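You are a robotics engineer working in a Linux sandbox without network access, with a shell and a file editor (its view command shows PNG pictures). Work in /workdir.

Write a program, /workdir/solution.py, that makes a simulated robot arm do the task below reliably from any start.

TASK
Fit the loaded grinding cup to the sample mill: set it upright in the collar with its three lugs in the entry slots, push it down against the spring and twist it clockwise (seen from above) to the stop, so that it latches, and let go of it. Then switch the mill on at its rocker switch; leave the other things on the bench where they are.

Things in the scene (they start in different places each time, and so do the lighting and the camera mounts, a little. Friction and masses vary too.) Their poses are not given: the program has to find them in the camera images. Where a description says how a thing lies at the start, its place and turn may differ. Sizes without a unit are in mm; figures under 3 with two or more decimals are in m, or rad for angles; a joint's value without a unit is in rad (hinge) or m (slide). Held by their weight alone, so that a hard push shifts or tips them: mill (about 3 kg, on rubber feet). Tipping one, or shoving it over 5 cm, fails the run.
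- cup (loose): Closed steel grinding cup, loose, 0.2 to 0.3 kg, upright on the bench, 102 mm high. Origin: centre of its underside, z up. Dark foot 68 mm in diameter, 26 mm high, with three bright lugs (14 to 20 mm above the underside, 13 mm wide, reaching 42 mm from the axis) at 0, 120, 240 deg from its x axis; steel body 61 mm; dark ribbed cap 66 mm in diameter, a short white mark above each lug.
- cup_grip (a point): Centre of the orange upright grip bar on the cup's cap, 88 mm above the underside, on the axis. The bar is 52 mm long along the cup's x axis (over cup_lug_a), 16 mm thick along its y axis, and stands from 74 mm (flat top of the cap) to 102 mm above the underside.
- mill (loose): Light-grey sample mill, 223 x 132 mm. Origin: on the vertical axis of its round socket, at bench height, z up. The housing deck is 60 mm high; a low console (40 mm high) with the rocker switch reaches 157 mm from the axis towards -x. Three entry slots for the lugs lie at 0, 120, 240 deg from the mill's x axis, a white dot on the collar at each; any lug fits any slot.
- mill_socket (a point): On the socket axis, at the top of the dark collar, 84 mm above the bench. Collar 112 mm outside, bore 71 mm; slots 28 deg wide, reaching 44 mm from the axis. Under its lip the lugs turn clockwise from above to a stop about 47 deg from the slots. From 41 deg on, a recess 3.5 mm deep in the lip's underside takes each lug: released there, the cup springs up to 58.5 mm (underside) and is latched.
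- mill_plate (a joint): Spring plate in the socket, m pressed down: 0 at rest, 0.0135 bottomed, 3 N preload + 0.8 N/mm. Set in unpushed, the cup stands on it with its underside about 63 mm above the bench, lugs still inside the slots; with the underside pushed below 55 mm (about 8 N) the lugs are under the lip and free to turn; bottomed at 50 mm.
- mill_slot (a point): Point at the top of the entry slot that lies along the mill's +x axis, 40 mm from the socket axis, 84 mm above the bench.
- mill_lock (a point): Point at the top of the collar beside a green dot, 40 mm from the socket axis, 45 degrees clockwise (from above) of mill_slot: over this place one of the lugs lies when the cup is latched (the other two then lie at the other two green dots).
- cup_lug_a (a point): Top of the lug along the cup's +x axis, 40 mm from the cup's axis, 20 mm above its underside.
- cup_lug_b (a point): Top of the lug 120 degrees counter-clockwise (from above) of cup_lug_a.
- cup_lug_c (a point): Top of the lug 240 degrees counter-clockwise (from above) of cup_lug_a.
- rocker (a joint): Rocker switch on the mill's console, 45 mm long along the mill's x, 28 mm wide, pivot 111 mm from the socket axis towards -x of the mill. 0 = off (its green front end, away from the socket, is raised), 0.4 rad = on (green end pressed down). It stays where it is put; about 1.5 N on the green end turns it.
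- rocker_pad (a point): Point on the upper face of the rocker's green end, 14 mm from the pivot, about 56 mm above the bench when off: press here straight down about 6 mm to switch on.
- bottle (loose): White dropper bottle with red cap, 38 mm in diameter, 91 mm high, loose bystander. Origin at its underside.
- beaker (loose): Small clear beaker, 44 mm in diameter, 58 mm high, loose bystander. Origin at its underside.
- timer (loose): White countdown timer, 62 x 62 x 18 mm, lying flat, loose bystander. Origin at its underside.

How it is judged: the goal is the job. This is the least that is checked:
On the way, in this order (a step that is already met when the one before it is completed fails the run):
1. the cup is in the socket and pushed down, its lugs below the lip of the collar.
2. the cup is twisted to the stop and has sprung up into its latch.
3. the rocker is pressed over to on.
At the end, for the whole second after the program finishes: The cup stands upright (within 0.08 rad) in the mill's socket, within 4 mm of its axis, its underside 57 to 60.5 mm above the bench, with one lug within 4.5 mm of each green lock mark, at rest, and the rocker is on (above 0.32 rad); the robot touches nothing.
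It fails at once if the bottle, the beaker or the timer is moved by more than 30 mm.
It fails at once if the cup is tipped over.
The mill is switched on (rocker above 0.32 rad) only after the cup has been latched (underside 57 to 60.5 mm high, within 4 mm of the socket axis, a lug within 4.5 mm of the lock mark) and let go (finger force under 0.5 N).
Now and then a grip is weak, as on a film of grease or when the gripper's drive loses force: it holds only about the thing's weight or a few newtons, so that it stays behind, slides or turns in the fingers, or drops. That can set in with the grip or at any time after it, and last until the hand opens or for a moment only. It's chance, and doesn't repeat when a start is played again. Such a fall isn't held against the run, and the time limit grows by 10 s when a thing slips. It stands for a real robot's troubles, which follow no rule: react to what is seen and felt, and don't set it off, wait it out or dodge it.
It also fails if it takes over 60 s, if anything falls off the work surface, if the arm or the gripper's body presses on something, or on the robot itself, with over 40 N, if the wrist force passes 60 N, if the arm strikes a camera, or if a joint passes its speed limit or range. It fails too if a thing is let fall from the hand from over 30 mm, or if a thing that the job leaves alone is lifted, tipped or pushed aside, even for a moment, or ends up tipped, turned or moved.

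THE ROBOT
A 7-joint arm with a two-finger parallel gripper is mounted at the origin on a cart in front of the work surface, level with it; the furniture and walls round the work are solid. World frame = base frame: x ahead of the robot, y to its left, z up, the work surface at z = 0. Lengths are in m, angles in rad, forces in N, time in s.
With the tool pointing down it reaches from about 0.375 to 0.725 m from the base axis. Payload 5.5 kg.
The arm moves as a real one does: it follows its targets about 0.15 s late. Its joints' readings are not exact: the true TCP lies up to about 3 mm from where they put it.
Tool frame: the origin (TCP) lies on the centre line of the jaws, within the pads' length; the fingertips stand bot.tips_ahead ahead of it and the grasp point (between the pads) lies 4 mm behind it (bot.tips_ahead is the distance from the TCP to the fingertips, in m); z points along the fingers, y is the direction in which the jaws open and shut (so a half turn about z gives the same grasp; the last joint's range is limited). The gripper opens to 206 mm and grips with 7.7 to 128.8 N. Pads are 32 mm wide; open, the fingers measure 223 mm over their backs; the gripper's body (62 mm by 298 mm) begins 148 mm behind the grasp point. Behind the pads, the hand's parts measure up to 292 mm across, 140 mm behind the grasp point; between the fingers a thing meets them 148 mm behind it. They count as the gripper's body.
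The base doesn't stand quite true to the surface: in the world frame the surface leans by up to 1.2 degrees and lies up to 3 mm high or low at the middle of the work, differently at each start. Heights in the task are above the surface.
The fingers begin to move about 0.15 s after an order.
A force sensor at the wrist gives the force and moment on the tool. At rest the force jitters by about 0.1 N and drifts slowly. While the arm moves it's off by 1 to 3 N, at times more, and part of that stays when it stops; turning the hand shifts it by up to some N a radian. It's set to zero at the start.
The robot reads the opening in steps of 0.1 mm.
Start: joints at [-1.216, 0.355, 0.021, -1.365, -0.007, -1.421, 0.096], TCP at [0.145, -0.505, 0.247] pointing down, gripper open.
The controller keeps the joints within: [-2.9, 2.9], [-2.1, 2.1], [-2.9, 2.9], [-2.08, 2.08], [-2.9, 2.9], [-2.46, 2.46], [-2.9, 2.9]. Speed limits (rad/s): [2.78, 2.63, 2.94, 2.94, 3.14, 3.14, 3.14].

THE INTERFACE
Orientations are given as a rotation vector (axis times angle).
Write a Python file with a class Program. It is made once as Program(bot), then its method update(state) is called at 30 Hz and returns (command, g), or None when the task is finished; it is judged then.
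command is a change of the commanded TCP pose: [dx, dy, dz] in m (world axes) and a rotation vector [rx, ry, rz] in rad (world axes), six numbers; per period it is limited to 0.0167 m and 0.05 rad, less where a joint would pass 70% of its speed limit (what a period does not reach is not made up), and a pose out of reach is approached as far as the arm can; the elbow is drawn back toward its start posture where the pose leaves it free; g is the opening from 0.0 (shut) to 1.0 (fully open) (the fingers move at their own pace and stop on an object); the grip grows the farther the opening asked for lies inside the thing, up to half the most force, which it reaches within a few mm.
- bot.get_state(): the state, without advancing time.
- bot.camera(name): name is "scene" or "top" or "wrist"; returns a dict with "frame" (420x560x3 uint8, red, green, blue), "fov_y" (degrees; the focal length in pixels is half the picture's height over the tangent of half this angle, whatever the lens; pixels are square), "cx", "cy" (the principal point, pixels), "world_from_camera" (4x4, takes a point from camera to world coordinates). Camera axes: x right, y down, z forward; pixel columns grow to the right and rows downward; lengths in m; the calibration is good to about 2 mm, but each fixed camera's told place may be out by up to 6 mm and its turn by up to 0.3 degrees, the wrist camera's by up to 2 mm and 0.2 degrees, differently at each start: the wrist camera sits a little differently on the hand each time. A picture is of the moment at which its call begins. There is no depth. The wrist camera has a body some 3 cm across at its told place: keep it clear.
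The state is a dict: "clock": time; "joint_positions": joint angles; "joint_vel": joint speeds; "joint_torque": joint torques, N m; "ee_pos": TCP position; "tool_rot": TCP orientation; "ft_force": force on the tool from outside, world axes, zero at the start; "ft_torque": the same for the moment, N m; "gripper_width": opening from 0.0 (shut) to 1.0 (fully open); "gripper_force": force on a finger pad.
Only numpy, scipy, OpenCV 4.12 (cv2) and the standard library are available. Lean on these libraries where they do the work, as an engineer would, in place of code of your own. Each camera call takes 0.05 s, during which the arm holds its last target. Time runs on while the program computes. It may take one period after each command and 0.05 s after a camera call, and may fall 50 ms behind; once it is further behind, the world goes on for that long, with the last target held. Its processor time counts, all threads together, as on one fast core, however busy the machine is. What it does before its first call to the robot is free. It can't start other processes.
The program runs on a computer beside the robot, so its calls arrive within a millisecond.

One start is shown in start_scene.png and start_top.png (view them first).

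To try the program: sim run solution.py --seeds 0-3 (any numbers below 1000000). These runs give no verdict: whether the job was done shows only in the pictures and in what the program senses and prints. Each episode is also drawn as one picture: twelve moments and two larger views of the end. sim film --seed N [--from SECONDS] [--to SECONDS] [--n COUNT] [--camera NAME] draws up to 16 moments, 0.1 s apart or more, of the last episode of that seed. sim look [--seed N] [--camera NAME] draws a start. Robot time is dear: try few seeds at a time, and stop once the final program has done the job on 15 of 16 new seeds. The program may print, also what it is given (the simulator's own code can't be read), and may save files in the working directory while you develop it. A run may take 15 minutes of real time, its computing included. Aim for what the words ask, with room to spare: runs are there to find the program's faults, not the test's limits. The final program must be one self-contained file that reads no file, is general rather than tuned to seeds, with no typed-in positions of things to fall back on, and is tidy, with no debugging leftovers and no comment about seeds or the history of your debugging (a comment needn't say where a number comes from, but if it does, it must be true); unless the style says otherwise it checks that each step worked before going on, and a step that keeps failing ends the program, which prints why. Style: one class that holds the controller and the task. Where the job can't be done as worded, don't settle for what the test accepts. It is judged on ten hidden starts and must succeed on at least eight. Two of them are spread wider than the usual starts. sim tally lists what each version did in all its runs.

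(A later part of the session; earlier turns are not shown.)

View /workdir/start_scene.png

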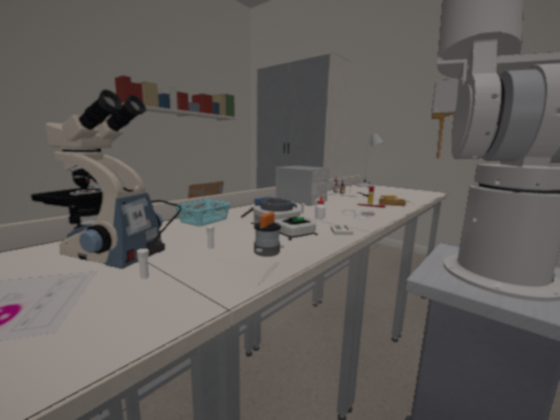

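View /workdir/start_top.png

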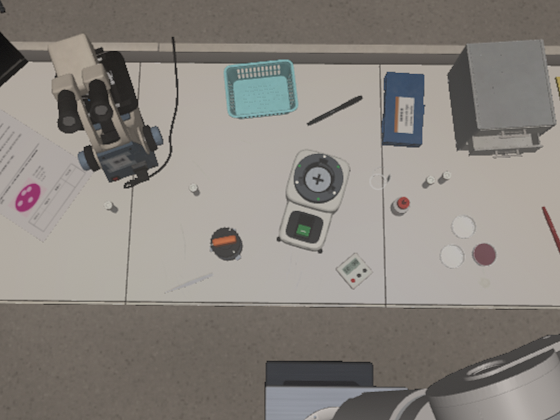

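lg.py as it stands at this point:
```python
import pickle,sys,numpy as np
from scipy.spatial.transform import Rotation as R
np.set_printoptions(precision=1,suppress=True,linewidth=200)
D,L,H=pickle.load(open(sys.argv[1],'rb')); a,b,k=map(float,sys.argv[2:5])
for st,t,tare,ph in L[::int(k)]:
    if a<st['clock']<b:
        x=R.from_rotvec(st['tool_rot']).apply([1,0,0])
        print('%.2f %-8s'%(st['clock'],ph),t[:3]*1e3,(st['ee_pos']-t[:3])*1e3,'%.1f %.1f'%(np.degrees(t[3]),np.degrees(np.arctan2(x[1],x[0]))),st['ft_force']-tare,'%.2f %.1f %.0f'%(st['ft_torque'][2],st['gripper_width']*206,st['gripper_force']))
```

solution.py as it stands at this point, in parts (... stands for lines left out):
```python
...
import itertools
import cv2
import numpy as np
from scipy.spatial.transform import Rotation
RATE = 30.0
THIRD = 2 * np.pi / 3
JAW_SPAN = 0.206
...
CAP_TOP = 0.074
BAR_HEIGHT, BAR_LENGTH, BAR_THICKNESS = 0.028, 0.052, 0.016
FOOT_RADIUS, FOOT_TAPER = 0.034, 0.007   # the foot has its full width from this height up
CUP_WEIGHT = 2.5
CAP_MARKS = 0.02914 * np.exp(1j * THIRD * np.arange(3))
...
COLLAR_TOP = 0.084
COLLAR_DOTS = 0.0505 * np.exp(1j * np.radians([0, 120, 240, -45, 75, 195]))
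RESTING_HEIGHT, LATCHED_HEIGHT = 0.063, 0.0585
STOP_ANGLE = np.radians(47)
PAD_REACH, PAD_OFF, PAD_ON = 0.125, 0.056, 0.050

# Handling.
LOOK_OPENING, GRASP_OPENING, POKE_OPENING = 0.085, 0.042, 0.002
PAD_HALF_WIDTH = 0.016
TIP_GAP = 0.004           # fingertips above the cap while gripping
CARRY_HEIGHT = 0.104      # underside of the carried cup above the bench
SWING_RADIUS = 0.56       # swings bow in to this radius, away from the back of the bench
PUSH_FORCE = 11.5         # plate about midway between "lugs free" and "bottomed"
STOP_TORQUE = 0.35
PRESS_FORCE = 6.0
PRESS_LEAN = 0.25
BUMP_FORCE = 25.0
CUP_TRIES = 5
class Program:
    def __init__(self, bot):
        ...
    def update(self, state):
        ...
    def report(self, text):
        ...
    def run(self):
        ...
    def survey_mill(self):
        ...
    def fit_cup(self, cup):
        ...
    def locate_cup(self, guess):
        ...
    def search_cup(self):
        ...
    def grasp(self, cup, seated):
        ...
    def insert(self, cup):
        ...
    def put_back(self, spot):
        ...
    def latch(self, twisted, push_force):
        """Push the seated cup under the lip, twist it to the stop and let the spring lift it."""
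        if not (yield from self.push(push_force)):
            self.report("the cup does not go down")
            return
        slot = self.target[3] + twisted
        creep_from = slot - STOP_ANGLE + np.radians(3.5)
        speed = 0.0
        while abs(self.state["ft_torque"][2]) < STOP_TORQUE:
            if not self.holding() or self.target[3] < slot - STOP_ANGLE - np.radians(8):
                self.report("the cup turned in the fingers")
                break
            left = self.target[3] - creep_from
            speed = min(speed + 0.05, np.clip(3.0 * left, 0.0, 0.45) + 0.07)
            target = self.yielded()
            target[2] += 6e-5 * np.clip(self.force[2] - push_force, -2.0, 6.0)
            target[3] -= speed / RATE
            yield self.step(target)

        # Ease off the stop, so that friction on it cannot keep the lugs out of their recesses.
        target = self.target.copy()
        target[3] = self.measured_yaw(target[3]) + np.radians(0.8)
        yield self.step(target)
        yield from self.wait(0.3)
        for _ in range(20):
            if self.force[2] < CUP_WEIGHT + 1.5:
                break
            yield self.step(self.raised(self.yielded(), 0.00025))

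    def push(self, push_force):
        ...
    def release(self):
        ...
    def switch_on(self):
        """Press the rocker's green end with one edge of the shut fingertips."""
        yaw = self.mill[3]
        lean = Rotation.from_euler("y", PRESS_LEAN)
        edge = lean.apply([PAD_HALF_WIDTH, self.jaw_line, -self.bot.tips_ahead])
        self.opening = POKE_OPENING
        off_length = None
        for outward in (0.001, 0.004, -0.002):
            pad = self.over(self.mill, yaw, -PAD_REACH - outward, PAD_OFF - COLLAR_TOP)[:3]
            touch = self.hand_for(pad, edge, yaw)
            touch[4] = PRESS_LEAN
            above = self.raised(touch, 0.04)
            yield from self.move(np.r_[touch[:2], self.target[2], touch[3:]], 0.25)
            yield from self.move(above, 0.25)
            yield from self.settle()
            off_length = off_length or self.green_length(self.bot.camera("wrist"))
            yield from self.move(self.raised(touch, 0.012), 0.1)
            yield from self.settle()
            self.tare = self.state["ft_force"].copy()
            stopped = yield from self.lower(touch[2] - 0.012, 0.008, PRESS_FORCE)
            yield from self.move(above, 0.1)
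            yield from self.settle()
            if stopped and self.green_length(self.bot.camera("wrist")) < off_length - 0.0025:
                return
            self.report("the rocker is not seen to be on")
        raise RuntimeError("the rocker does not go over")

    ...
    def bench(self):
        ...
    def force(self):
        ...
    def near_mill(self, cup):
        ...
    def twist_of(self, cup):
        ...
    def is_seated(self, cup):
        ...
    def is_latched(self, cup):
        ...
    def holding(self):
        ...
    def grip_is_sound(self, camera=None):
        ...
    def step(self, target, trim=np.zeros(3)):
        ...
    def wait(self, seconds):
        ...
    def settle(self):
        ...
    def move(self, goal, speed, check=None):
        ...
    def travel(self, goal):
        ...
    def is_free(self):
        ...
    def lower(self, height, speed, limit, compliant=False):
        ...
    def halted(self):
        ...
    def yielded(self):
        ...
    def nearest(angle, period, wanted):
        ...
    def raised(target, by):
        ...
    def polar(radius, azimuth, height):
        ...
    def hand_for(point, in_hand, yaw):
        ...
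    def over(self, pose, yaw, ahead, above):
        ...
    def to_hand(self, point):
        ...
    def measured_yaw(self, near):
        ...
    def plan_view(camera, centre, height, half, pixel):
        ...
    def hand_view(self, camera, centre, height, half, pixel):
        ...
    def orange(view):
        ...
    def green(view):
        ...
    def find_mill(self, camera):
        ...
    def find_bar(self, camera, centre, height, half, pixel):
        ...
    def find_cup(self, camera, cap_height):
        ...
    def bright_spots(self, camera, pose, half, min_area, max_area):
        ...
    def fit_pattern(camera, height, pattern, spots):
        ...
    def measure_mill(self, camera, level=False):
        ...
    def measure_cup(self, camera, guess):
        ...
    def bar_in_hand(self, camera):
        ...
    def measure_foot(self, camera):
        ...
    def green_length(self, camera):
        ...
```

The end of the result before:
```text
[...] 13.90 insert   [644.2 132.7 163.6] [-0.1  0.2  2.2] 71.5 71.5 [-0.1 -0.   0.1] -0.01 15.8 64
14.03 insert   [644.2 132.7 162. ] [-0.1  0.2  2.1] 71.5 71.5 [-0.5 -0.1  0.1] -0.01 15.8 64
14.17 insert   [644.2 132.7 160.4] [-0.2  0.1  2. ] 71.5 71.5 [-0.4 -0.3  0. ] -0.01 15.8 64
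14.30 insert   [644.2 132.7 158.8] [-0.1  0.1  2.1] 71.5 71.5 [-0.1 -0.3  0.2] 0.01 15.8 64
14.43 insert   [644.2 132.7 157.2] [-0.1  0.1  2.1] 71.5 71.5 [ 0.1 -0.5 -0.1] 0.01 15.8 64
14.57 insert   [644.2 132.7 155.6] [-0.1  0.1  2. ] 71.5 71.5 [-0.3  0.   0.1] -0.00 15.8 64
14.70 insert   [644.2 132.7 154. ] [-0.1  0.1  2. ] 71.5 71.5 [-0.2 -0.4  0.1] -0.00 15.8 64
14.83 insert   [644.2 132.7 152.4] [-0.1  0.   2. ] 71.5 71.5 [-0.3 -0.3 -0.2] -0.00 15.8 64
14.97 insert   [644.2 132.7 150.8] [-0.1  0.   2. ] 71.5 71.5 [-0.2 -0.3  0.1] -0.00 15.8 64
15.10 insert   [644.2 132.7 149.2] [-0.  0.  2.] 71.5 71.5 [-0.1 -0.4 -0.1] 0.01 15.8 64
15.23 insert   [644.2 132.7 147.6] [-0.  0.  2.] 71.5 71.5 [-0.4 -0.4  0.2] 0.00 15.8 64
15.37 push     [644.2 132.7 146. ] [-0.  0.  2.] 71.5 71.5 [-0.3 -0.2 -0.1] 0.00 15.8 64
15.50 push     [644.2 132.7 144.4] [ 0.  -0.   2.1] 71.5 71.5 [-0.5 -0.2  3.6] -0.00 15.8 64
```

```bash
cd /workdir; python3 lg.py d/run_15884_1548.pkl 5.9 7.9 2; echo;  python3 lg.py d/run_15884_1546.pkl 6.2 7.8 2; cat > rk.py <<'E'
import pickle,glob,numpy as np
for f in sorted(glob.glob('d/run_158[8]*')+glob.glob('d/run_159*')):
    D,L,H=pickle.load(open(f,'rb')); S=[l for l in L if l[3]=='switch_on']
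    z=np.array([l[0]['ee_pos'][2] for l in S]); fz=np.array([(l[0]['ft_force']-l[2])[2] for l in S]); k=z.argmin(); touch=S[-1][1][2]-.04
    j=k
    while fz[j]>.9: j-=1
    print(f,'first touch %.1f stop %.1f'%((z[j]-touch)*1e3,(z[k]-touch)*1e3),fz[j:k:4].round(1))
E
python3 rk.py
```

```text
5.93 grasp    [ 499.2 -177.6   94.3] [0.1 0.  5. ] -30.6 -30.5 [ 0.6 -0.1  0.4] -0.01 42.0 0
6.00 grasp    [ 499.2 -177.6   92. ] [0.4 0.4 5. ] -30.6 -30.5 [ 0.3 -0.2 -0.1] -0.00 42.0 0
6.07 grasp    [ 499.2 -177.6   89.6] [0.4 0.5 5. ] -30.6 -30.5 [ 0.1 -0.1  0.5] 0.00 42.0 0
6.13 grasp    [ 499.2 -177.6   87.3] [0.3 0.6 4.9] -30.6 -30.6 [ 0.1 -0.2  0.2] 0.00 42.0 0
6.20 grasp    [ 499.2 -177.6   85. ] [0.3 0.6 4.9] -30.6 -30.6 [-0.1 -0.   0.2] -0.00 42.0 0
6.27 grasp    [ 499.2 -177.6   84. ] [0.2 0.6 3.5] -30.6 -30.6 [ 0.2 -0.2 -0.1] 0.00 42.0 0
6.33 grasp    [ 499.2 -177.6   84. ] [-0.1  0.6  1.4] -30.6 -30.6 [ 0.2 -0.7 -0.7] 0.00 42.0 0
6.40 grasp    [ 499.2 -177.6   84. ] [-0.4  0.7  0.2] -30.6 -30.6 [-0.1 -0.3 -0.5] -0.00 42.0 0
6.47 grasp    [ 499.2 -177.6   84. ] [-0.3  0.7 -0.1] -30.6 -30.6 [ 0.1 -0.2 -0. ] -0.00 42.0 0
6.53 grasp    [ 499.2 -177.6   84. ] [-0.2  0.6 -0.1] -30.6 -30.6 [ 0.2 -0.   2.6] -0.01 42.0 0
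6.60 grasp    [ 499.2 -177.6   84. ] [-0.2  0.7 -0.1] -30.6 -30.6 [0.1 0.1 2.6] 0.00 42.0 0
6.67 grasp    [ 499.2 -177.6   84. ] [-0.3  0.7 -0.1] -30.6 -30.6 [-0.  -0.   2.6] -0.00 41.0 0
6.73 grasp    [ 499.2 -177.6   84. ] [-0.4  0.7 -0. ] -30.6 -30.6 [0.1 0.1 2.5] -0.00 29.9 0
6.80 grasp    [ 499.2 -177.6   84. ] [-0.4  0.7 -0. ] -30.6 -30.6 [1.6 2.5 0.4] 0.02 15.8 62
6.87 grasp    [ 499.2 -177.6   84. ] [-0.6  0.8 -0.2] -30.6 -30.6 [-0.4 -0.7  6.8] -0.01 15.8 64
6.98 insert   [ 499.2 -177.6   84.2] [-0.7  0.7 -0.4] -30.6 -30.6 [ 0.9 -0.1 13.9] 0.00 15.8 64
7.05 insert   [ 499.2 -177.6   85.4] [-0.7  0.7 -1.6] -30.6 -30.6 [ 1.6 -0.1 10.6] -0.01 15.8 64
7.17 insert   [ 499.2 -177.6   87.5] [-0.6  0.8 -3.6] -30.6 -30.6 [-0.   0.3  1.4] -0.00 15.8 64
7.23 insert   [ 499.2 -177.6   90. ] [-0.1  0.8 -5.9] -30.6 -30.6 [ 0.5  0.1 -0.2] -0.00 15.8 64
7.30 insert   [ 499.2 -177.6   92.5] [-0.4  0.8 -7.6] -30.6 -30.6 [ 0.1 -0.2  0. ] 0.01 15.8 64
7.42 insert   [ 499.2 -177.6   94.6] [-0.7  0.8 -6.8] -30.6 -30.6 [-0.1 -0.1 -0.1] 0.00 15.8 64
7.48 insert   [ 499.2 -177.6   95.8] [-0.1  0.7 -5.7] -30.6 -30.6 [-0.1 -0.2 -0.1] -0.00 15.8 64
7.60 insert   [ 499.2 -177.6   96.6] [ 0.4  0.5 -2.5] -30.6 -30.6 [ 0.  -0.3  0.5] -0.00 15.8 64
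7.72 insert   [ 499.2 -177.6  100.9] [ 0.4  0.5 -4.9] -30.6 -30.6 [0.4 0.1 0.2] -0.00 15.8 64
7.78 insert   [ 499.2 -177.6  108.7] [ -0.5   0.8 -11.3] -30.6 -30.6 [ 0.8 -0.2 -0.7] -0.00 15.8 64

6.27 grasp    [582.3 -74.5  83.9] [0.  0.6 5. ] -17.5 -17.4 [-0.4  0.1 -0.1] -0.01 42.0 0
6.33 grasp    [582.3 -74.5  83.9] [-0.1  0.5  2.8] -17.5 -17.5 [ 0.4  0.6 -0.4] -0.02 42.0 0
6.40 grasp    [582.3 -74.5  83.9] [-0.5  0.5  1.1] -17.5 -17.5 [-0.1 -0.2 -0.9] -0.02 42.0 0
6.47 grasp    [582.3 -74.5  83.9] [-0.6  0.5  0.3] -17.5 -17.5 [-0.3 -0.1 -0.4] -0.02 42.0 0
6.53 grasp    [582.3 -74.5  83.9] [-0.5  0.5  0.2] -17.5 -17.5 [-0.1 -0.3 -0.3] -0.01 42.0 0
6.60 grasp    [582.3 -74.5  83.9] [-0.5  0.5  0.2] -17.5 -17.5 [0.  0.1 2.6] -0.01 42.0 0
6.67 grasp    [582.3 -74.5  83.9] [-0.5  0.5  0.3] -17.5 -17.5 [0.1 0.1 2.6] -0.01 42.0 0
6.73 grasp    [582.3 -74.5  83.9] [-0.6  0.5  0.3] -17.5 -17.5 [-0.  -0.   2.5] -0.02 36.5 0
6.80 grasp    [582.3 -74.5  83.9] [-0.7  0.6  0.3] -17.5 -17.5 [ 0.  -0.   2.7] -0.02 22.3 0
6.87 grasp    [582.3 -74.5  83.9] [-0.9  0.5  0.1] -17.5 -17.5 [ 0.2 -0.9  0.5] -0.02 15.8 64
6.93 grasp    [582.3 -74.5  83.9] [-1.   0.4 -0. ] -17.5 -17.5 [ 0.5  0.5 12.2] -0.02 15.8 64
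7.05 insert   [582.3 -74.5  84.6] [-1.1  0.4 -0.7] -17.5 -17.5 [ 1.3  0.5 10.2] -0.03 15.8 64
7.12 insert   [582.3 -74.5  86.3] [-1.1  0.5 -2.4] -17.5 -17.5 [1.5 0.3 7. ] -0.05 15.8 64
7.23 insert   [582.3 -74.5  88.6] [-0.5  0.7 -4.4] -17.5 -17.5 [-0.5  0.1 -0.2] -0.02 15.8 64
7.30 insert   [582.3 -74.5  91.2] [ 0.2  0.7 -6.2] -17.5 -17.5 [ 0.8  0.1 -0.4] -0.02 15.8 64
7.42 insert   [582.3 -74.5  93.5] [-0.7  0.7 -6.4] -17.5 -17.5 [-0.7 -0.  -0.1] -0.01 15.8 64
7.48 insert   [582.3 -74.5  95.3] [-0.4  0.6 -6.3] -17.5 -17.5 [-0.1  0.5  0.6] -0.01 15.8 64
7.55 insert   [582.3 -74.5  95.9] [-0.3  0.6 -4.7] -17.5 -17.5 [0.  0.1 0.7] -0.01 15.8 64
7.72 insert   [582.3 -74.5  98.3] [ 0.3  0.5 -2.5] -17.5 -17.5 [-0.3  0.6  0.6] -0.02 15.8 64
7.78 insert   [582.3 -74.5 104.7] [-0.1  0.5 -7.8] -17.5 -17.5 [0.4 0.7 0. ] -0.02 15.8 64
d/run_15884_1546.pkl first touch 2.9 stop -5.1 [ 0.4  2.2  2.2  2.4  2.4  2.5  2.4  4.4 12.8]
d/run_15884_1548.pkl first touch 2.3 stop -6.0 [0.8 1.9 2.1 2.  2.  2.  2.  1.7]
d/run_15884_1549.pkl first touch -1.2 stop -9.1 [0.1 1.1 1.6 1.9 1.7 1.7 1.7 4.5]
d/run_15884_1550.pkl first touch 2.7 stop -4.9 [ 0.   1.9  2.7  2.7  2.9  2.8  2.7 10.1 14.4]
d/run_15928_1579.pkl first touch 1.0 stop -6.9 [ 0.5  1.7  2.   2.2  2.1  2.2  2.2  5.1 13.4]
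d/run_15929_1582.pkl first touch 0.3 stop -7.2 [ 0.1  1.5  2.2  2.4  2.4  2.3  2.5 12. ]
```

```bash
cd /workdir; python3 - <<'E'
s=open('solution.py').read()
def rep(a,b):
    global s
    assert s.count(a)==1,a
    s=s.replace(a,b)
rep("""        for _ in range(20):
            if self.force[2] < CUP_WEIGHT + 1.5:
                break
            yield self.step(self.raised(self.yielded(), 0.00025))
""","""        ceiling = self.state["ee_pos"][2] + 0.008
        for _ in range(int(2 * RATE)):
            spring = self.force[2] - CUP_WEIGHT
            if spring < 2.5 or self.state["ee_pos"][2] > ceiling:
                break
            yield self.step(self.raised(self.yielded(), min(5e-5 * spring, 4e-4)))
""")
rep("for outward in (0.001, 0.004, -0.002):","for outward in (-0.001, -0.004, 0.002):")
rep("TIP_GAP = 0.004 ","TIP_GAP = 0.005 ")
open('solution.py','w').write(s)
E
cat > inj.py <<'E'

_Q=Program
class Program(_Q):
    on=False; used=False
    def update(s,st):
        if s.on: st=dict(st,gripper_force=64.) if st['gripper_width']*.206<.02 else st
        r=super().update(st)
        if r is None: return r
        h=None if s.foot is None else st['ee_pos'][2]+s.foot[2]-s.bench
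        if not s.used and (COND): s.on=s.used=True; s.t0=st['clock']; print('INJECT',st['clock'])
        if s.on and (r[1]>.1 or st['clock']>s.t0+DUR): s.on=False
        return (r[0],WIDTH(s,st)/.206) if s.on else r
E
mk(){ (cat solution.py hooks.py; sed "s|(COND)|($2)|" inj.py; echo "DUR=$3"; echo "WIDTH=lambda s,st:$4") > $1; }
mk iA.py "s.ph=='insert'" 99 .0172
mk iB.py "s.ph=='insert' and h>.014" 99 "(.03 if st['clock']<s.t0+.15 else 0)"
mk iC.py "s.ph=='push'" 99 "(.0172 if s.ph=='push' else .03)"
mk iD.py "s.ph=='insert' and s.near_mill(s.target) and np.linalg.norm(s.target[:2]-s.mill[:2])<.008 and h<.086" 99 "(.03 if st['clock']<s.t0+.2 else 0)"
sim run iA.py --seeds 20 | grep -v drawn; sim run iB.py --seeds 21| grep -v drawn; sim run iC.py --seeds 22| grep -v drawn; sim run iD.py --seeds 23| grep -v drawn
```

```text
seed 20: ran (39.43 s)
  peaks (forces smoothed over 0.04 s; joint_speed as a share of its limit): {'wrist_N': 15.33, 'joint_speed': 0.37}
  printed:
      3.0 survey_mill -> None  F3 T0.02 minG0  
      5.7 locate_cup -> [ 522.1 -144.2   75.5 -105.9]  F3 T0.02 minG0  
     11.6 grasp -> True  F10 T0.05 minG0  
    INJECT 11.6
     12.2 insert -> False  F3 T0.04 minG64 z 7.8 
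     12.2 s: the cup is not safely in the hand
     13.1 put_back -> [ 522.1 -144.2   75.5 -105.9]  F2 T0.04 minG64  
     14.6 locate_cup -> [ 521.2 -143.6   77.1 -105.8]  F3 T0.04 minG0  
     17.1 grasp -> True  F11 T0.04 minG0  
          foot [  0.1   1.3 -87.3] [ -0.4   1.3 -87.3] bar shift [ 0.   0.  -0.1]
     24.6 insert -> True  F11 T0.04 minG64 z 65.3 
     26.0 push -> True  F11 T0.08 minG64 z 54.5 
     30.3 latch -> None  F16 T0.35 minG64 z 56.9 
     31.9 locate_cup -> [ 643.8   52.2  134.5 -165.5]  F3 T0.02 minG0  tw 46.5 h 58.8 off [-1.5  1.2]
          green 24.0
          green 20.5
     38.1 switch_on -> None  F13 T0.05 minG0  
     38.1 s: cup latched, mill switched on
    d/run_16060_1736.pkl
1 run
seed 21: ran (37.42 s)
  peaks (forces smoothed over 0.04 s; joint_speed as a share of its limit): {'wrist_N': 19.31, 'joint_speed': 0.32}
  printed:
      3.1 survey_mill -> None  F3 T0.02 minG0  
      5.1 locate_cup -> [507.9 -49.   75.2 -94.5]  F2 T0.02 minG0  
      7.7 grasp -> True  F17 T0.04 minG0  
    INJECT 8.5167
      8.8 insert -> False  F19 T0.04 minG0 z 38.9 
      8.8 s: the cup is not safely in the hand
      8.8 s: the cup has left the hand
      8.8 put_back -> None  F2 T0.00 minG0  
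      9.6 s: searching for the cup
     10.5 search_cup -> [489.3 -47.5  73.9  87.5]  F3 T0.02 minG0  
     11.7 locate_cup -> [488.9 -48.2  75.  -92.4]  F3 T0.02 minG0  
     14.2 grasp -> True  F12 T0.05 minG0  
          foot [  0.1   1.  -87.4] [  0.7   1.  -87.4] bar shift [-0.3 -0.3 -0.1]
     22.2 insert -> True  F7 T0.06 minG64 z 65.2 
     23.8 push -> True  F9 T0.02 minG64 z 50.2 
     28.4 latch -> None  F13 T0.48 minG64 z 55.9 
     30.5 locate_cup -> [606.2  68.3 132.9 -63.7]  F2 T0.02 minG0  tw 47.3 h 58.9 off [0.4 0.9]
          green 24.9
          green 21.3
     36.1 switch_on -> None  F13 T0.11 minG0  
     36.1 s: cup latched, mill switched on
    d/run_16127_1757.pkl
1 run
seed 22: ran (45.07 s)
  peaks (forces smoothed over 0.04 s; joint_speed as a share of its limit): {'wrist_N': 28.78, 'joint_speed': 0.35}
  printed:
      3.2 survey_mill -> None  F3 T0.02 minG0  
      4.6 locate_cup -> [480.4 -26.1  72.  139.3]  F2 T0.03 minG0  
      7.1 grasp -> True  F9 T0.02 minG0  
      7.7 insert -> False  F6 T0.01 minG5 z 10.7 
      7.7 s: the cup is not safely in the hand
      8.6 put_back -> [480.4 -26.1  72.  139.3]  F1 T0.01 minG5  
     10.1 locate_cup -> [481.1 -26.2  70.8 139.4]  F3 T0.02 minG0  
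     12.6 grasp -> True  F4 T0.02 minG0  
          foot [  1.1   0.9 -87.2] [  0.9   0.9 -87.2] bar shift [0.  0.  0.1]
     21.5 insert -> True  F4 T0.03 minG64 z 65.0 
    INJECT 21.4833
     23.1 push -> True  F10 T0.02 minG64 z 48.8 
     23.3 s: the cup turned in the fingers
     24.9 latch -> None  F11 T0.09 minG1 z 56.4 
     27.2 locate_cup -> [ 639.1  154.8  135.9 -115.7]  F2 T0.03 minG0  tw 2.0 h 66.6 off [-0.5  0. ]
     30.5 grasp -> True  F3 T0.05 minG0  
     32.0 push -> True  F10 T0.03 minG64 z 54.0 
     36.6 latch -> None  F16 T0.42 minG64 z 61.2 
     38.2 locate_cup -> [ 638.7  154.4  128.1 -160.9]  F3 T0.03 minG0  tw 47.2 h 58.8 off [0.  0.6]
          green 24.6
          green 21.2
     43.7 switch_on -> None  F15 T0.07 minG0  
     43.7 s: cup latched, mill switched on
    d/run_16188_1777.pkl
1 run
seed 23: ran (50.4 s)
  peaks (forces smoothed over 0.04 s; joint_speed as a share of its limit): {'wrist_N': 44.06, 'joint_speed': 0.29}
  printed:
      3.2 survey_mill -> None  F3 T0.05 minG0  
      5.2 locate_cup -> [ 472.1  269.7   74.7 -123.7]  F3 T0.04 minG0  
      7.7 grasp -> True  F3 T0.04 minG0  
          foot [  1.3   1.1 -86.8] [  1.3   1.1 -86.8] bar shift [0.3 0.  0.1]
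    INJECT 13.65
     14.7 s: the cup met the collar
     14.8 insert -> False  F6 T0.04 minG0 z 73.0 
     14.8 s: the cup is not safely in the hand
    d/run_16267_1801.pkl
     18.1 put_back -> [ 472.1  269.7   74.7 -123.7]  F54 T0.04 minG64  
    d/run_16267_1801.pkl
    d/run_16267_1801.pkl
     19.7 locate_cup -> [ 471.7  271.2   75.2 -123.6]  F3 T0.04 minG0  
     22.2 grasp -> True  F7 T0.06 minG0  
     22.8 insert -> False  F3 T0.06 minG7 z 5.5 
     22.8 s: the cup is not safely in the hand
     23.6 put_back -> [ 471.7  271.2   75.2 -123.6]  F3 T0.03 minG7  
     25.2 locate_cup -> [ 472.4  272.    74.6 -123.5]  F4 T0.03 minG0  
     27.7 grasp -> True  F3 T0.05 minG0  
          foot [  0.8   1.1 -87.3] [  0.1   1.1 -87.3] bar shift [0.3 0.  0.1]
     35.5 insert -> True  F5 T0.05 minG64 z 65.1 
     37.0 push -> True  F11 T0.04 minG64 z 50.7 
     41.4 latch -> None  F28 T0.41 minG64 z 58.2 
     42.9 locate_cup -> [631.2 111.3 135.6 178.1]  F2 T0.04 minG0  tw 46.4 h 58.4 off [-1.4  1.2]
          green 24.3
          green 20.6
     49.0 switch_on -> None  F14 T0.13 minG0  
     49.0 s: cup latched, mill switched on
    d/run_16267_1801.pkl
1 run
```

```bash
cd /workdir; python3 lg.py d/run_16267_1801.pkl 13.5 18.4 4; echo; python3 lg.py d/run_16267_1801.pkl 22 23.8 2; echo; python3 lg.py d/run_16188_1777.pkl 6.9 8.0 1;  python3 lg.py d/run_16267_1801.pkl 36.8 41.6 5; python3 lg.py d/run_16127_1757.pkl 8.4 9.0 1; sim film --seed 23 --from 13 --to 19 --n 12 --camera scene
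```

```text
13.62 insert   [634.5 106.8 173.8] [ 0.3 -0.8  2.5] 44.5 44.5 [ 0.1 -0.1 -1.2] 0.02 15.8 64
13.75 insert   [634.5 106.8 172.2] [ 0.2 -0.6  2.1] 44.5 44.5 [ 0.   0.1 -0.9] 0.02 15.8 64
13.88 insert   [634.5 106.8 170.6] [ 0.2 -0.5  2.2] 44.5 44.5 [ 0.2 -0.3  2.3] 0.04 25.7 0
14.02 insert   [634.5 106.8 169. ] [ 0.3 -0.4  2.4] 44.5 44.5 [ 0.1 -0.1  2.4] 0.04 28.8 0
14.15 insert   [634.5 106.8 167.4] [ 0.3 -0.4  2.3] 44.5 44.5 [0.2 0.3 3.3] 0.03 15.2 64
14.28 insert   [634.5 106.8 165.8] [ 0.2 -0.3  2.3] 44.5 44.5 [0.2 0.2 4.4] 0.03 15.2 64
14.42 insert   [634.5 106.8 164.2] [ 0.2 -0.3  2.3] 44.5 44.5 [-0.1  0.2  5.6] 0.04 15.2 64
14.55 insert   [634.5 106.8 162.6] [ 0.1 -0.2  2.3] 44.5 44.5 [-0.1  0.4  7. ] 0.02 15.2 64
14.68 insert   [634.5 106.8 164.2] [ 0.1 -0.2 -0.9] 44.5 44.5 [-0.   0.4  8.2] 0.02 15.2 64
14.87 put_back [634.5 106.8 167.5] [ 0.1 -0.1 -4.5] 44.5 44.5 [ 0.1 -0.   8.4] 0.02 15.2 64
15.00 put_back [634.5 106.8 179.7] [ -0.9  -0.3 -15.4] 44.5 44.5 [ 1.5 -0.2  6. ] 0.04 15.2 64
15.13 put_back [634.5 106.8 191.9] [ -2.2  -0.4 -18.3] 44.5 44.5 [ 1.2 -0.2 -2. ] 0.03 15.2 64
15.27 put_back [632.9 108.  194. ] [ 2.4 -0.7 -5.6] 44.6 44.5 [-0.  -0.   0.6] 0.02 15.2 64
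15.40 put_back [621.2 117.  194. ] [14.1 -9.4  1. ] 45.1 44.4 [ 1.3 -0.9  0.9] 0.02 15.2 64
15.53 put_back [600.3 132.2 194. ] [ 21.8 -18.8   1. ] 46.2 45.0 [ 2.1 -0.9  0.4] 0.03 15.2 64
15.67 put_back [573.7 151.  194. ] [ 26.4 -22.5   0. ] 47.5 46.1 [ 0.2 -0.1 -0.8] 0.02 15.2 64
15.80 put_back [546.2 171.6 194. ] [ 27.7 -24.5   0.5] 49.1 47.5 [-1.   0.8  0.2] 0.02 15.2 64
15.93 put_back [522.1 193.  194. ] [ 24.5 -25.3   0.9] 50.8 49.1 [-1.2  1.1 -0. ] 0.04 15.2 64
16.07 put_back [503.4 214.6 194. ] [ 18.8 -25.6   1.1] 52.5 50.8 [-2.  -0.4 -1.1] 0.02 15.2 64
16.20 put_back [490. 235. 194.] [ 13.8 -26.    1.4] 53.9 52.3 [-0.7  1.3 -0.9] 0.03 15.2 64
16.33 put_back [480.5 252.1 194. ] [ 10.4 -24.1   1.5] 55.2 53.6 [ 0.1  0.2 -0.3] 0.03 15.2 64
16.47 put_back [474.3 263.8 194. ] [  7.5 -15.5   1. ] 56.0 55.0 [ 0.1  0.8 -0.8] 0.02 15.2 64
16.60 put_back [472. 268. 194.] [ 3.3 -6.1  0.7] 56.3 55.9 [-1.1  1.7 -0.6] 0.03 15.2 64
16.73 put_back [472.  268.  185.6] [ 0.9 -0.2  8.6] 56.3 56.4 [-0.4  0.   0.2] 0.02 15.2 64
16.87 put_back [472.  268.  165.7] [ 1.8  3.4 22.8] 56.3 56.5 [0.2 0.9 2.2] 0.03 15.2 64
17.00 put_back [472.  268.  141.9] [ 1.6  1.2 27.4] 56.3 56.2 [-0.   0.4  0.2] 0.02 15.2 64
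17.13 put_back [472.  268.  121.9] [-0.   0.1 23.2] 56.3 56.2 [-0.7 -0.1 -0.7] 0.02 15.2 64
17.27 put_back [472.  268.  113.6] [-1.3 -0.5 11.6] 56.3 56.2 [-0.2 -0.  -2.8] 0.02 15.2 64
17.40 put_back [472.  268.  113.6] [-1.6 -0.9  2.2] 56.3 56.2 [ 0.  -0.4 -1.6] 0.04 15.2 64
17.53 put_back [472.  268.  112.2] [-0.6 -0.5  2.4] 56.3 56.2 [-0.3  0.3  0.4] 0.02 15.2 64
17.67 put_back [472.  268.  109.6] [0.3 0.2 4.1] 56.3 56.3 [-0.3  0.4  0.8] 0.03 15.2 64
17.80 put_back [472.  268.  106.9] [1.4 0.9 4.4] 56.3 56.3 [-0.2  0.6  0.7] 0.04 15.2 64
17.93 put_back [472.  268.  104.2] [1.  0.7 3.9] 56.3 56.3 [0.2 0.2 0. ] 0.02 15.2 64
18.07 put_back [472.  268.  101.6] [-0.2 -0.1  3.3] 56.3 56.3 [-0.5  0.3  0.3] 0.02 15.2 64
18.20 start    [472.  268.  104.8] [-0.7  0.5 -0.7] 56.3 56.3 [-7.6  4.1 40.8] 0.00 15.2 64
18.33 start    [472.  268.  104.8] [-0.9  0.1 -0.7] 56.3 56.3 [1.1 1.9 4.4] 0.03 20.8 0

22.05 grasp    [472.6 270.6  88.2] [-0.5 -0.3  0.3] 56.4 56.4 [0.1 0.  2.4] 0.02 22.3 0
22.12 grasp    [472.6 270.6  88.2] [-0.4 -0.4  0.4] 56.4 56.4 [0.4 0.6 7.5] 0.04 15.8 64
22.18 grasp    [472.6 270.6  88.2] [-0.4 -0.4  0.4] 56.4 56.4 [0.6 1.2 5.4] 0.06 15.8 64
22.30 insert   [472.6 270.6  88.9] [-0.5 -0.4 -0.2] 56.4 56.4 [ 1.1 -0.5  5.5] 0.03 15.9 36
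22.37 insert   [472.6 270.6  90.6] [-0.6 -0.5 -2. ] 56.4 56.4 [ 0.5 -0.1  2.5] 0.03 16.0 8
22.48 insert   [472.6 270.6  92.9] [-0.6 -0.3 -4.3] 56.4 56.4 [-0.1 -0.4  1.6] 0.02 16.0 7
22.55 insert   [472.6 270.6  95.5] [-0.3 -0.1 -6.3] 56.4 56.4 [0.1 0.2 1.4] 0.01 16.0 7
22.67 insert   [472.6 270.6  97.8] [-0.9 -0.5 -6.3] 56.4 56.4 [-0.2 -0.3  1.6] 0.02 16.0 7
22.73 insert   [472.6 270.6  99.5] [-0.5 -0.2 -5.9] 56.4 56.4 [0.1 0.1 1.4] 0.03 16.0 7
22.80 insert   [472.6 270.6 100.2] [-0.3 -0.  -4.2] 56.4 56.4 [-1.   0.3  2.1] 0.03 16.0 7
22.92 put_back [472.6 270.6 100.2] [ 0.   0.2 -0.8] 56.4 56.4 [-0.4  0.4  1.9] 0.03 16.0 7
22.98 put_back [472.6 270.6 100.2] [0.1 0.2 0. ] 56.4 56.4 [-0.6  0.7  1.9] 0.02 16.0 7
23.05 put_back [472.6 270.6 100.2] [-0.   0.1  0.2] 56.4 56.4 [-0.6  0.6  1.8] 0.02 16.0 7
23.12 put_back [472.6 270.6  98.9] [-0.1 -0.   1.6] 56.4 56.4 [ 0.3 -0.2 -0.2] 0.03 16.0 7
23.18 put_back [472.6 270.6  97.5] [-0.2  0.   2.9] 56.4 56.4 [ 0.4  0.1 -0.2] 0.03 16.0 7
23.25 put_back [472.6 270.6  96.2] [-0.3  0.   4.3] 56.4 56.4 [ 0.4  0.  -0.2] 0.03 16.0 7
23.32 put_back [472.6 270.6  94.9] [-0.2  0.   5.6] 56.4 56.4 [-0.2 -0.4  0.3] 0.02 15.9 7
23.38 put_back [472.6 270.6  93.5] [0.9 0.8 6.9] 56.4 56.4 [-0.1 -0.1  1.4] 0.01 16.0 7
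23.45 put_back [472.6 270.6  92.2] [1.9 1.4 7.4] 56.4 56.4 [0.6 0.1 2.3] 0.02 16.0 7
23.52 put_back [472.6 270.6  90.9] [1.7 1.2 6.8] 56.4 56.4 [ 0.3 -0.5  2. ] 0.02 16.0 7
23.58 put_back [472.6 270.6  89.5] [1.  0.5 5.6] 56.4 56.4 [ 1.  -0.5  1.5] 0.03 16.0 7
23.65 put_back [472.6 270.6  88.5] [ 0.3 -0.2  4.2] 56.4 56.4 [ 1.  -0.6  1.2] 0.02 16.0 7
23.72 start    [472.6 270.6  88.5] [-0.4 -0.6  2.2] 56.4 56.4 [ 1.1 -0.9  1. ] 0.02 16.0 7
23.78 start    [472.6 270.6  88.5] [-0.8 -0.7  1. ] 56.4 56.4 [ 1.1 -0.9  0.9] 0.01 16.0 7

6.93 grasp    [480.4 -26.1  85. ] [-0.8 -0.   0.3] -40.7 -40.7 [-0.1 -0.2  2.5] -0.01 29.9 0
6.97 grasp    [480.4 -26.1  85. ] [-0.9 -0.   0.4] -40.7 -40.7 [-0.1 -0.2  2.4] -0.01 22.3 0
7.00 grasp    [480.4 -26.1  85. ] [-0.9 -0.   0.4] -40.7 -40.7 [-0.8  2.5 11.1] -0.02 15.8 62
7.03 grasp    [480.4 -26.1  85. ] [-0.9 -0.1  0.4] -40.7 -40.7 [0.4 0.7 8.1] -0.02 15.8 64
7.07 grasp    [480.4 -26.1  85. ] [-0.9 -0.1  0.4] -40.7 -40.7 [0.4 1.1 7.8] -0.02 15.8 64
7.10 grasp    [480.4 -26.1  85. ] [-0.9 -0.1  0.4] -40.7 -40.7 [ 0.8 -0.   6.3] 0.01 15.8 64
7.18 insert   [480.4 -26.1  85.2] [-0.9 -0.1  0.2] -40.7 -40.7 [ 1.1 -0.9  8.5] -0.00 15.8 64
7.22 insert   [480.4 -26.1  85.7] [-1.  -0.1 -0.4] -40.7 -40.7 [ 0.2 -0.3  4.6] 0.01 15.9 21
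7.25 insert   [480.4 -26.1  86.4] [-1.1 -0.1 -1.2] -40.7 -40.7 [-0.2 -0.1  2.9] -0.00 16.0 7
7.28 insert   [480.4 -26.1  87.4] [-1.1 -0.1 -2.2] -40.7 -40.7 [-0.2 -0.1  2.5] -0.00 16.0 5
7.37 insert   [480.4 -26.1  88.5] [-1.1 -0.1 -3.3] -40.7 -40.7 [-0.5 -0.   1.6] -0.00 16.0 5
7.40 insert   [480.4 -26.1  89.7] [-0.9 -0.1 -4.4] -40.7 -40.7 [-0.6 -0.1  1.6] -0.01 16.0 5
7.43 insert   [480.4 -26.1  91. ] [-0.7 -0.1 -5.4] -40.7 -40.7 [-0.1 -0.1  1.3] -0.01 16.0 5
7.47 insert   [480.4 -26.1  92.3] [-0.8 -0.1 -6.3] -40.7 -40.7 [-0.  -0.1  1.6] 0.00 16.0 5
7.50 insert   [480.4 -26.1  93.5] [-1.2 -0.1 -7. ] -40.7 -40.7 [0.2 0.3 1.7] -0.00 16.0 5
7.58 insert   [480.4 -26.1  94.6] [-1.3 -0.  -6. ] -40.7 -40.7 [-0.7  0.3  1.5] 0.00 16.0 5
7.62 insert   [480.4 -26.1  95.6] [-0.9  0.  -5.8] -40.7 -40.7 [-0.5 -0.1  1.8] -0.00 16.0 5
7.65 insert   [480.4 -26.1  96.3] [-0.6  0.  -5.4] -40.7 -40.7 [-0.3  0.4  1.3] -0.00 16.0 5
7.68 insert   [480.4 -26.1  96.8] [-0.5  0.1 -4.7] -40.7 -40.7 [-0.3 -0.1  2. ] -0.01 16.0 5
7.72 insert   [480.4 -26.1  97. ] [-0.4  0.1 -3.7] -40.7 -40.7 [-0.4  0.2  2.3] 0.01 16.0 5
7.80 put_back [480.4 -26.1  97. ] [-0.1  0.1 -1.2] -40.7 -40.7 [-0.4  0.3  2.4] 0.01 16.0 5
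7.83 put_back [480.4 -26.1  97. ] [ 0.   0.1 -0.6] -40.7 -40.7 [-0.3  0.3  2.6] -0.00 16.0 5
7.87 put_back [480.4 -26.1  97. ] [ 0.1  0.1 -0.1] -40.7 -40.7 [-0.5 -0.1  2.4] -0.00 16.0 5
7.90 put_back [480.4 -26.1  97. ] [0.1 0.1 0.1] -40.7 -40.7 [-0.   0.   2.3] 0.00 16.0 5
7.93 put_back [480.4 -26.1  97. ] [0.  0.1 0.2] -40.7 -40.7 [-0.1  0.1  2.2] -0.00 16.0 5
7.97 put_back [480.4 -26.1  97. ] [-0.1  0.1  0.3] -40.7 -40.7 [0.1 0.3 2.6] 0.00 16.0 5
36.85 push     [635.  107.5 140.2] [ 0.4 -0.2  1.4] 44.5 44.5 [-1.8  0.1 12.1] 0.03 15.8 64
37.02 latch    [634.9 107.5 141.3] [ 0.4 -0.2 -0.1] 44.4 44.5 [-1.3  0.  12.4] 0.03 15.8 64
37.18 latch    [634.9 107.5 141.2] [ 0.4 -0.1 -0. ] 42.5 44.0 [-0.6  0.  12.9] 0.07 15.8 64
37.35 latch    [634.9 107.5 141.2] [ 0.3 -0.9 -0.4] 38.2 41.7 [ 0.4  2.6 13.2] 0.07 15.8 64
37.52 latch    [634.9 108.  142.3] [ 0.6 -2.  -1.4] 33.3 37.4 [ 0.5  6.2 13.3] 0.12 15.8 64
37.68 latch    [634.9 108.4 142.3] [ 1.4 -2.1 -1.3] 28.3 32.5 [-1.2  4.7 12.7] 0.09 15.8 64
37.85 latch    [634.9 108.8 142.4] [ 1.7 -2.2 -1.4] 23.4 27.5 [-2.8  3.9 13.3] 0.15 15.8 64
38.02 latch    [634.7 109.  142.4] [ 1.8 -2.4 -1.4] 18.4 22.6 [-1.8  3.  12.3] 0.11 15.8 64
38.18 latch    [634.6 109.2 142.3] [ 2.  -2.5 -1.3] 13.4 17.6 [-1.9  2.8 13.1] 0.11 15.8 64
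38.35 latch    [634.6 109.5 142.3] [ 2.  -2.5 -1.3] 8.5 12.6 [-1.7  3.8 12.6] 0.12 15.8 64
38.52 latch    [634.5 109.7 142.3] [ 2.1 -2.6 -1.3] 4.9 8.0 [-1.6  2.6 13.1] 0.14 15.8 64
38.68 latch    [634.4 109.8 142.4] [ 2.  -2.8 -1.4] 2.7 4.7 [-1.6  2.1 12.9] 0.13 15.8 64
38.85 latch    [634.4 109.9 142.3] [ 2.  -2.8 -1.3] 1.5 2.6 [-1.3  2.  12.7] 0.11 15.8 64
39.02 latch    [634.4 110.1 142.4] [ 2.  -3.  -1.4] 0.7 1.3 [-0.9  2.2 12.9] 0.11 15.8 64
39.18 latch    [634.4 110.2 142.4] [ 2.  -2.8 -1.4] 0.0 0.4 [-0.5 -1.1 13.3] 0.04 15.8 64
39.35 latch    [634.4 110.1 142.5] [ 2.2 -1.5 -1.7] -0.6 -0.2 [-2.8 -3.3 15.1] -0.05 15.8 64
39.52 latch    [634.2 109.8 143.9] [ 2.4 -1.  -3.2] -1.3 -0.8 [-3.2 -2.1 25.4] 0.08 15.8 64
39.68 latch    [634.  109.8 145.7] [ 2.3 -0.8 -4.9] -2.0 -1.4 [ 0.4 -1.3 16.5] 0.07 15.8 64
39.85 latch    [634.1 109.8 145.8] [ 2.  -0.5 -4.6] -2.6 -2.1 [ 1.1 -1.2 11.8] 0.10 15.8 64
40.02 latch    [634.1 109.7 145.3] [ 2.  -0.4 -3.8] -3.3 -2.7 [-0.9 -2.   9.1] 0.30 15.8 64
40.18 latch    [634.1 109.7 145.2] [ 2.  -0.5 -3.8] -2.0 -2.7 [ 0.  -1.6 11.3] 0.17 15.8 64
40.35 latch    [634.1 109.7 145.2] [ 1.9 -0.5 -3.6] -2.0 -2.3 [ 0.8 -1.7 11.8] 0.02 15.8 64
40.52 latch    [634.1 109.7 146.8] [ 2.  -0.5 -5. ] -2.0 -2.2 [-1.2 -2.  11.8] -0.02 15.8 64
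40.68 latch    [634.  109.6 148.8] [ 2.  -0.3 -5.9] -2.0 -2.1 [ 0.9 -1.  10.9] 0.02 15.8 64
40.85 latch    [634.1 109.6 150.8] [ 1.4 -0.4 -6.6] -2.0 -2.1 [ 2.3 -0.5 10.4] 0.06 15.8 64
41.02 latch    [634.2 109.6 152.6] [ 0.1 -0.4 -7.4] -2.0 -2.0 [ 1.9 -0.3  9.2] 0.05 15.8 64
41.18 latch    [634.4 109.6 154.1] [-0.2 -0.4 -7.3] -2.0 -2.0 [ 2.1 -0.3  8.1] 0.04 15.8 64
41.35 latch    [634.5 109.6 155.4] [-0.3 -0.4 -7.2] -2.0 -2.0 [ 2.9 -0.2  6.2] 0.06 15.8 64
41.52 start    [634.5 109.6 155.6] [-2.3  0.1 -5.5] -2.0 -2.0 [ -0.  -0. -30.] 0.05 15.8 64
8.45 insert   [507.9 -49.  102.5] [ 0.6 -0.2 -1.9] -94.5 -94.5 [-0.3 -0.2  0.2] -0.01 15.8 64
8.48 insert   [507.9 -49.  105.2] [ 0.4 -0.2 -4.3] -94.5 -94.5 [-0.4 -0.2 -0.1] -0.00 15.8 64
8.52 insert   [507.9 -49.  108.8] [-0.1 -0.1 -7.5] -94.5 -94.5 [-0.4 -0.1 -0.4] -0.01 15.8 64
8.55 insert   [507.9 -49.  113.2] [ -0.9  -0.1 -11.1] -94.5 -94.5 [-0.2  0.4 -1.1] -0.01 15.8 64
8.58 insert   [507.9 -49.  118.2] [ -1.7  -0.1 -14.7] -94.5 -94.5 [-0.6 -0.4 -1.8] -0.01 15.8 64
8.67 insert   [507.9 -49.  123.8] [ -2.2  -0.1 -13.4] -94.5 -94.5 [-1.2 -0.5 -1.4] -0.00 15.8 64
8.70 insert   [507.9 -49.  129.8] [ -1.3  -0.1 -16. ] -94.5 -94.5 [0.6 0.  1.3] -0.01 18.7 64
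8.73 insert   [507.9 -49.  136. ] [ -0.5  -0.2 -18.6] -94.5 -94.5 [-0.   0.1  0.7] 0.01 23.9 0
8.77 insert   [507.9 -49.  142.5] [ -0.2  -0.2 -20.9] -94.5 -94.5 [-0.1  0.2  0.5] -0.00 27.0 0
8.80 insert   [507.9 -49.  149. ] [ -0.3  -0.2 -22.8] -94.5 -94.5 [-0.7 -0.2  0.8] -0.00 28.5 0
8.83 start    [507.9 -49.  149. ] [ -0.4  -0.2 -17.8] -94.5 -94.5 [-1.3 -0.6  1.4] -0.02 28.2 0
8.87 start    [507.9 -49.  149. ] [ -0.2  -0.2 -12.4] -94.5 -94.5 [-1.8 -0.1  2.3] -0.00 24.1 0
8.90 start    [507.9 -49.  149. ] [ 0.9 -0.2 -7.4] -94.5 -94.5 [-1.3 -0.2  4.7] -0.00 17.7 0
8.93 start    [507.9 -49.  149. ] [ 2.3 -0.2 -3.3] -94.5 -94.5 [-0.1 -0.4  5.1] -0.00 10.2 0
8.97 start    [507.9 -49.  149. ] [ 3.6 -0.2 -0.3] -94.5 -94.5 [ 0.5 -0.2  5.1] -0.00 8.1 0
picture: /workdir/pics/part_0_23.png
```

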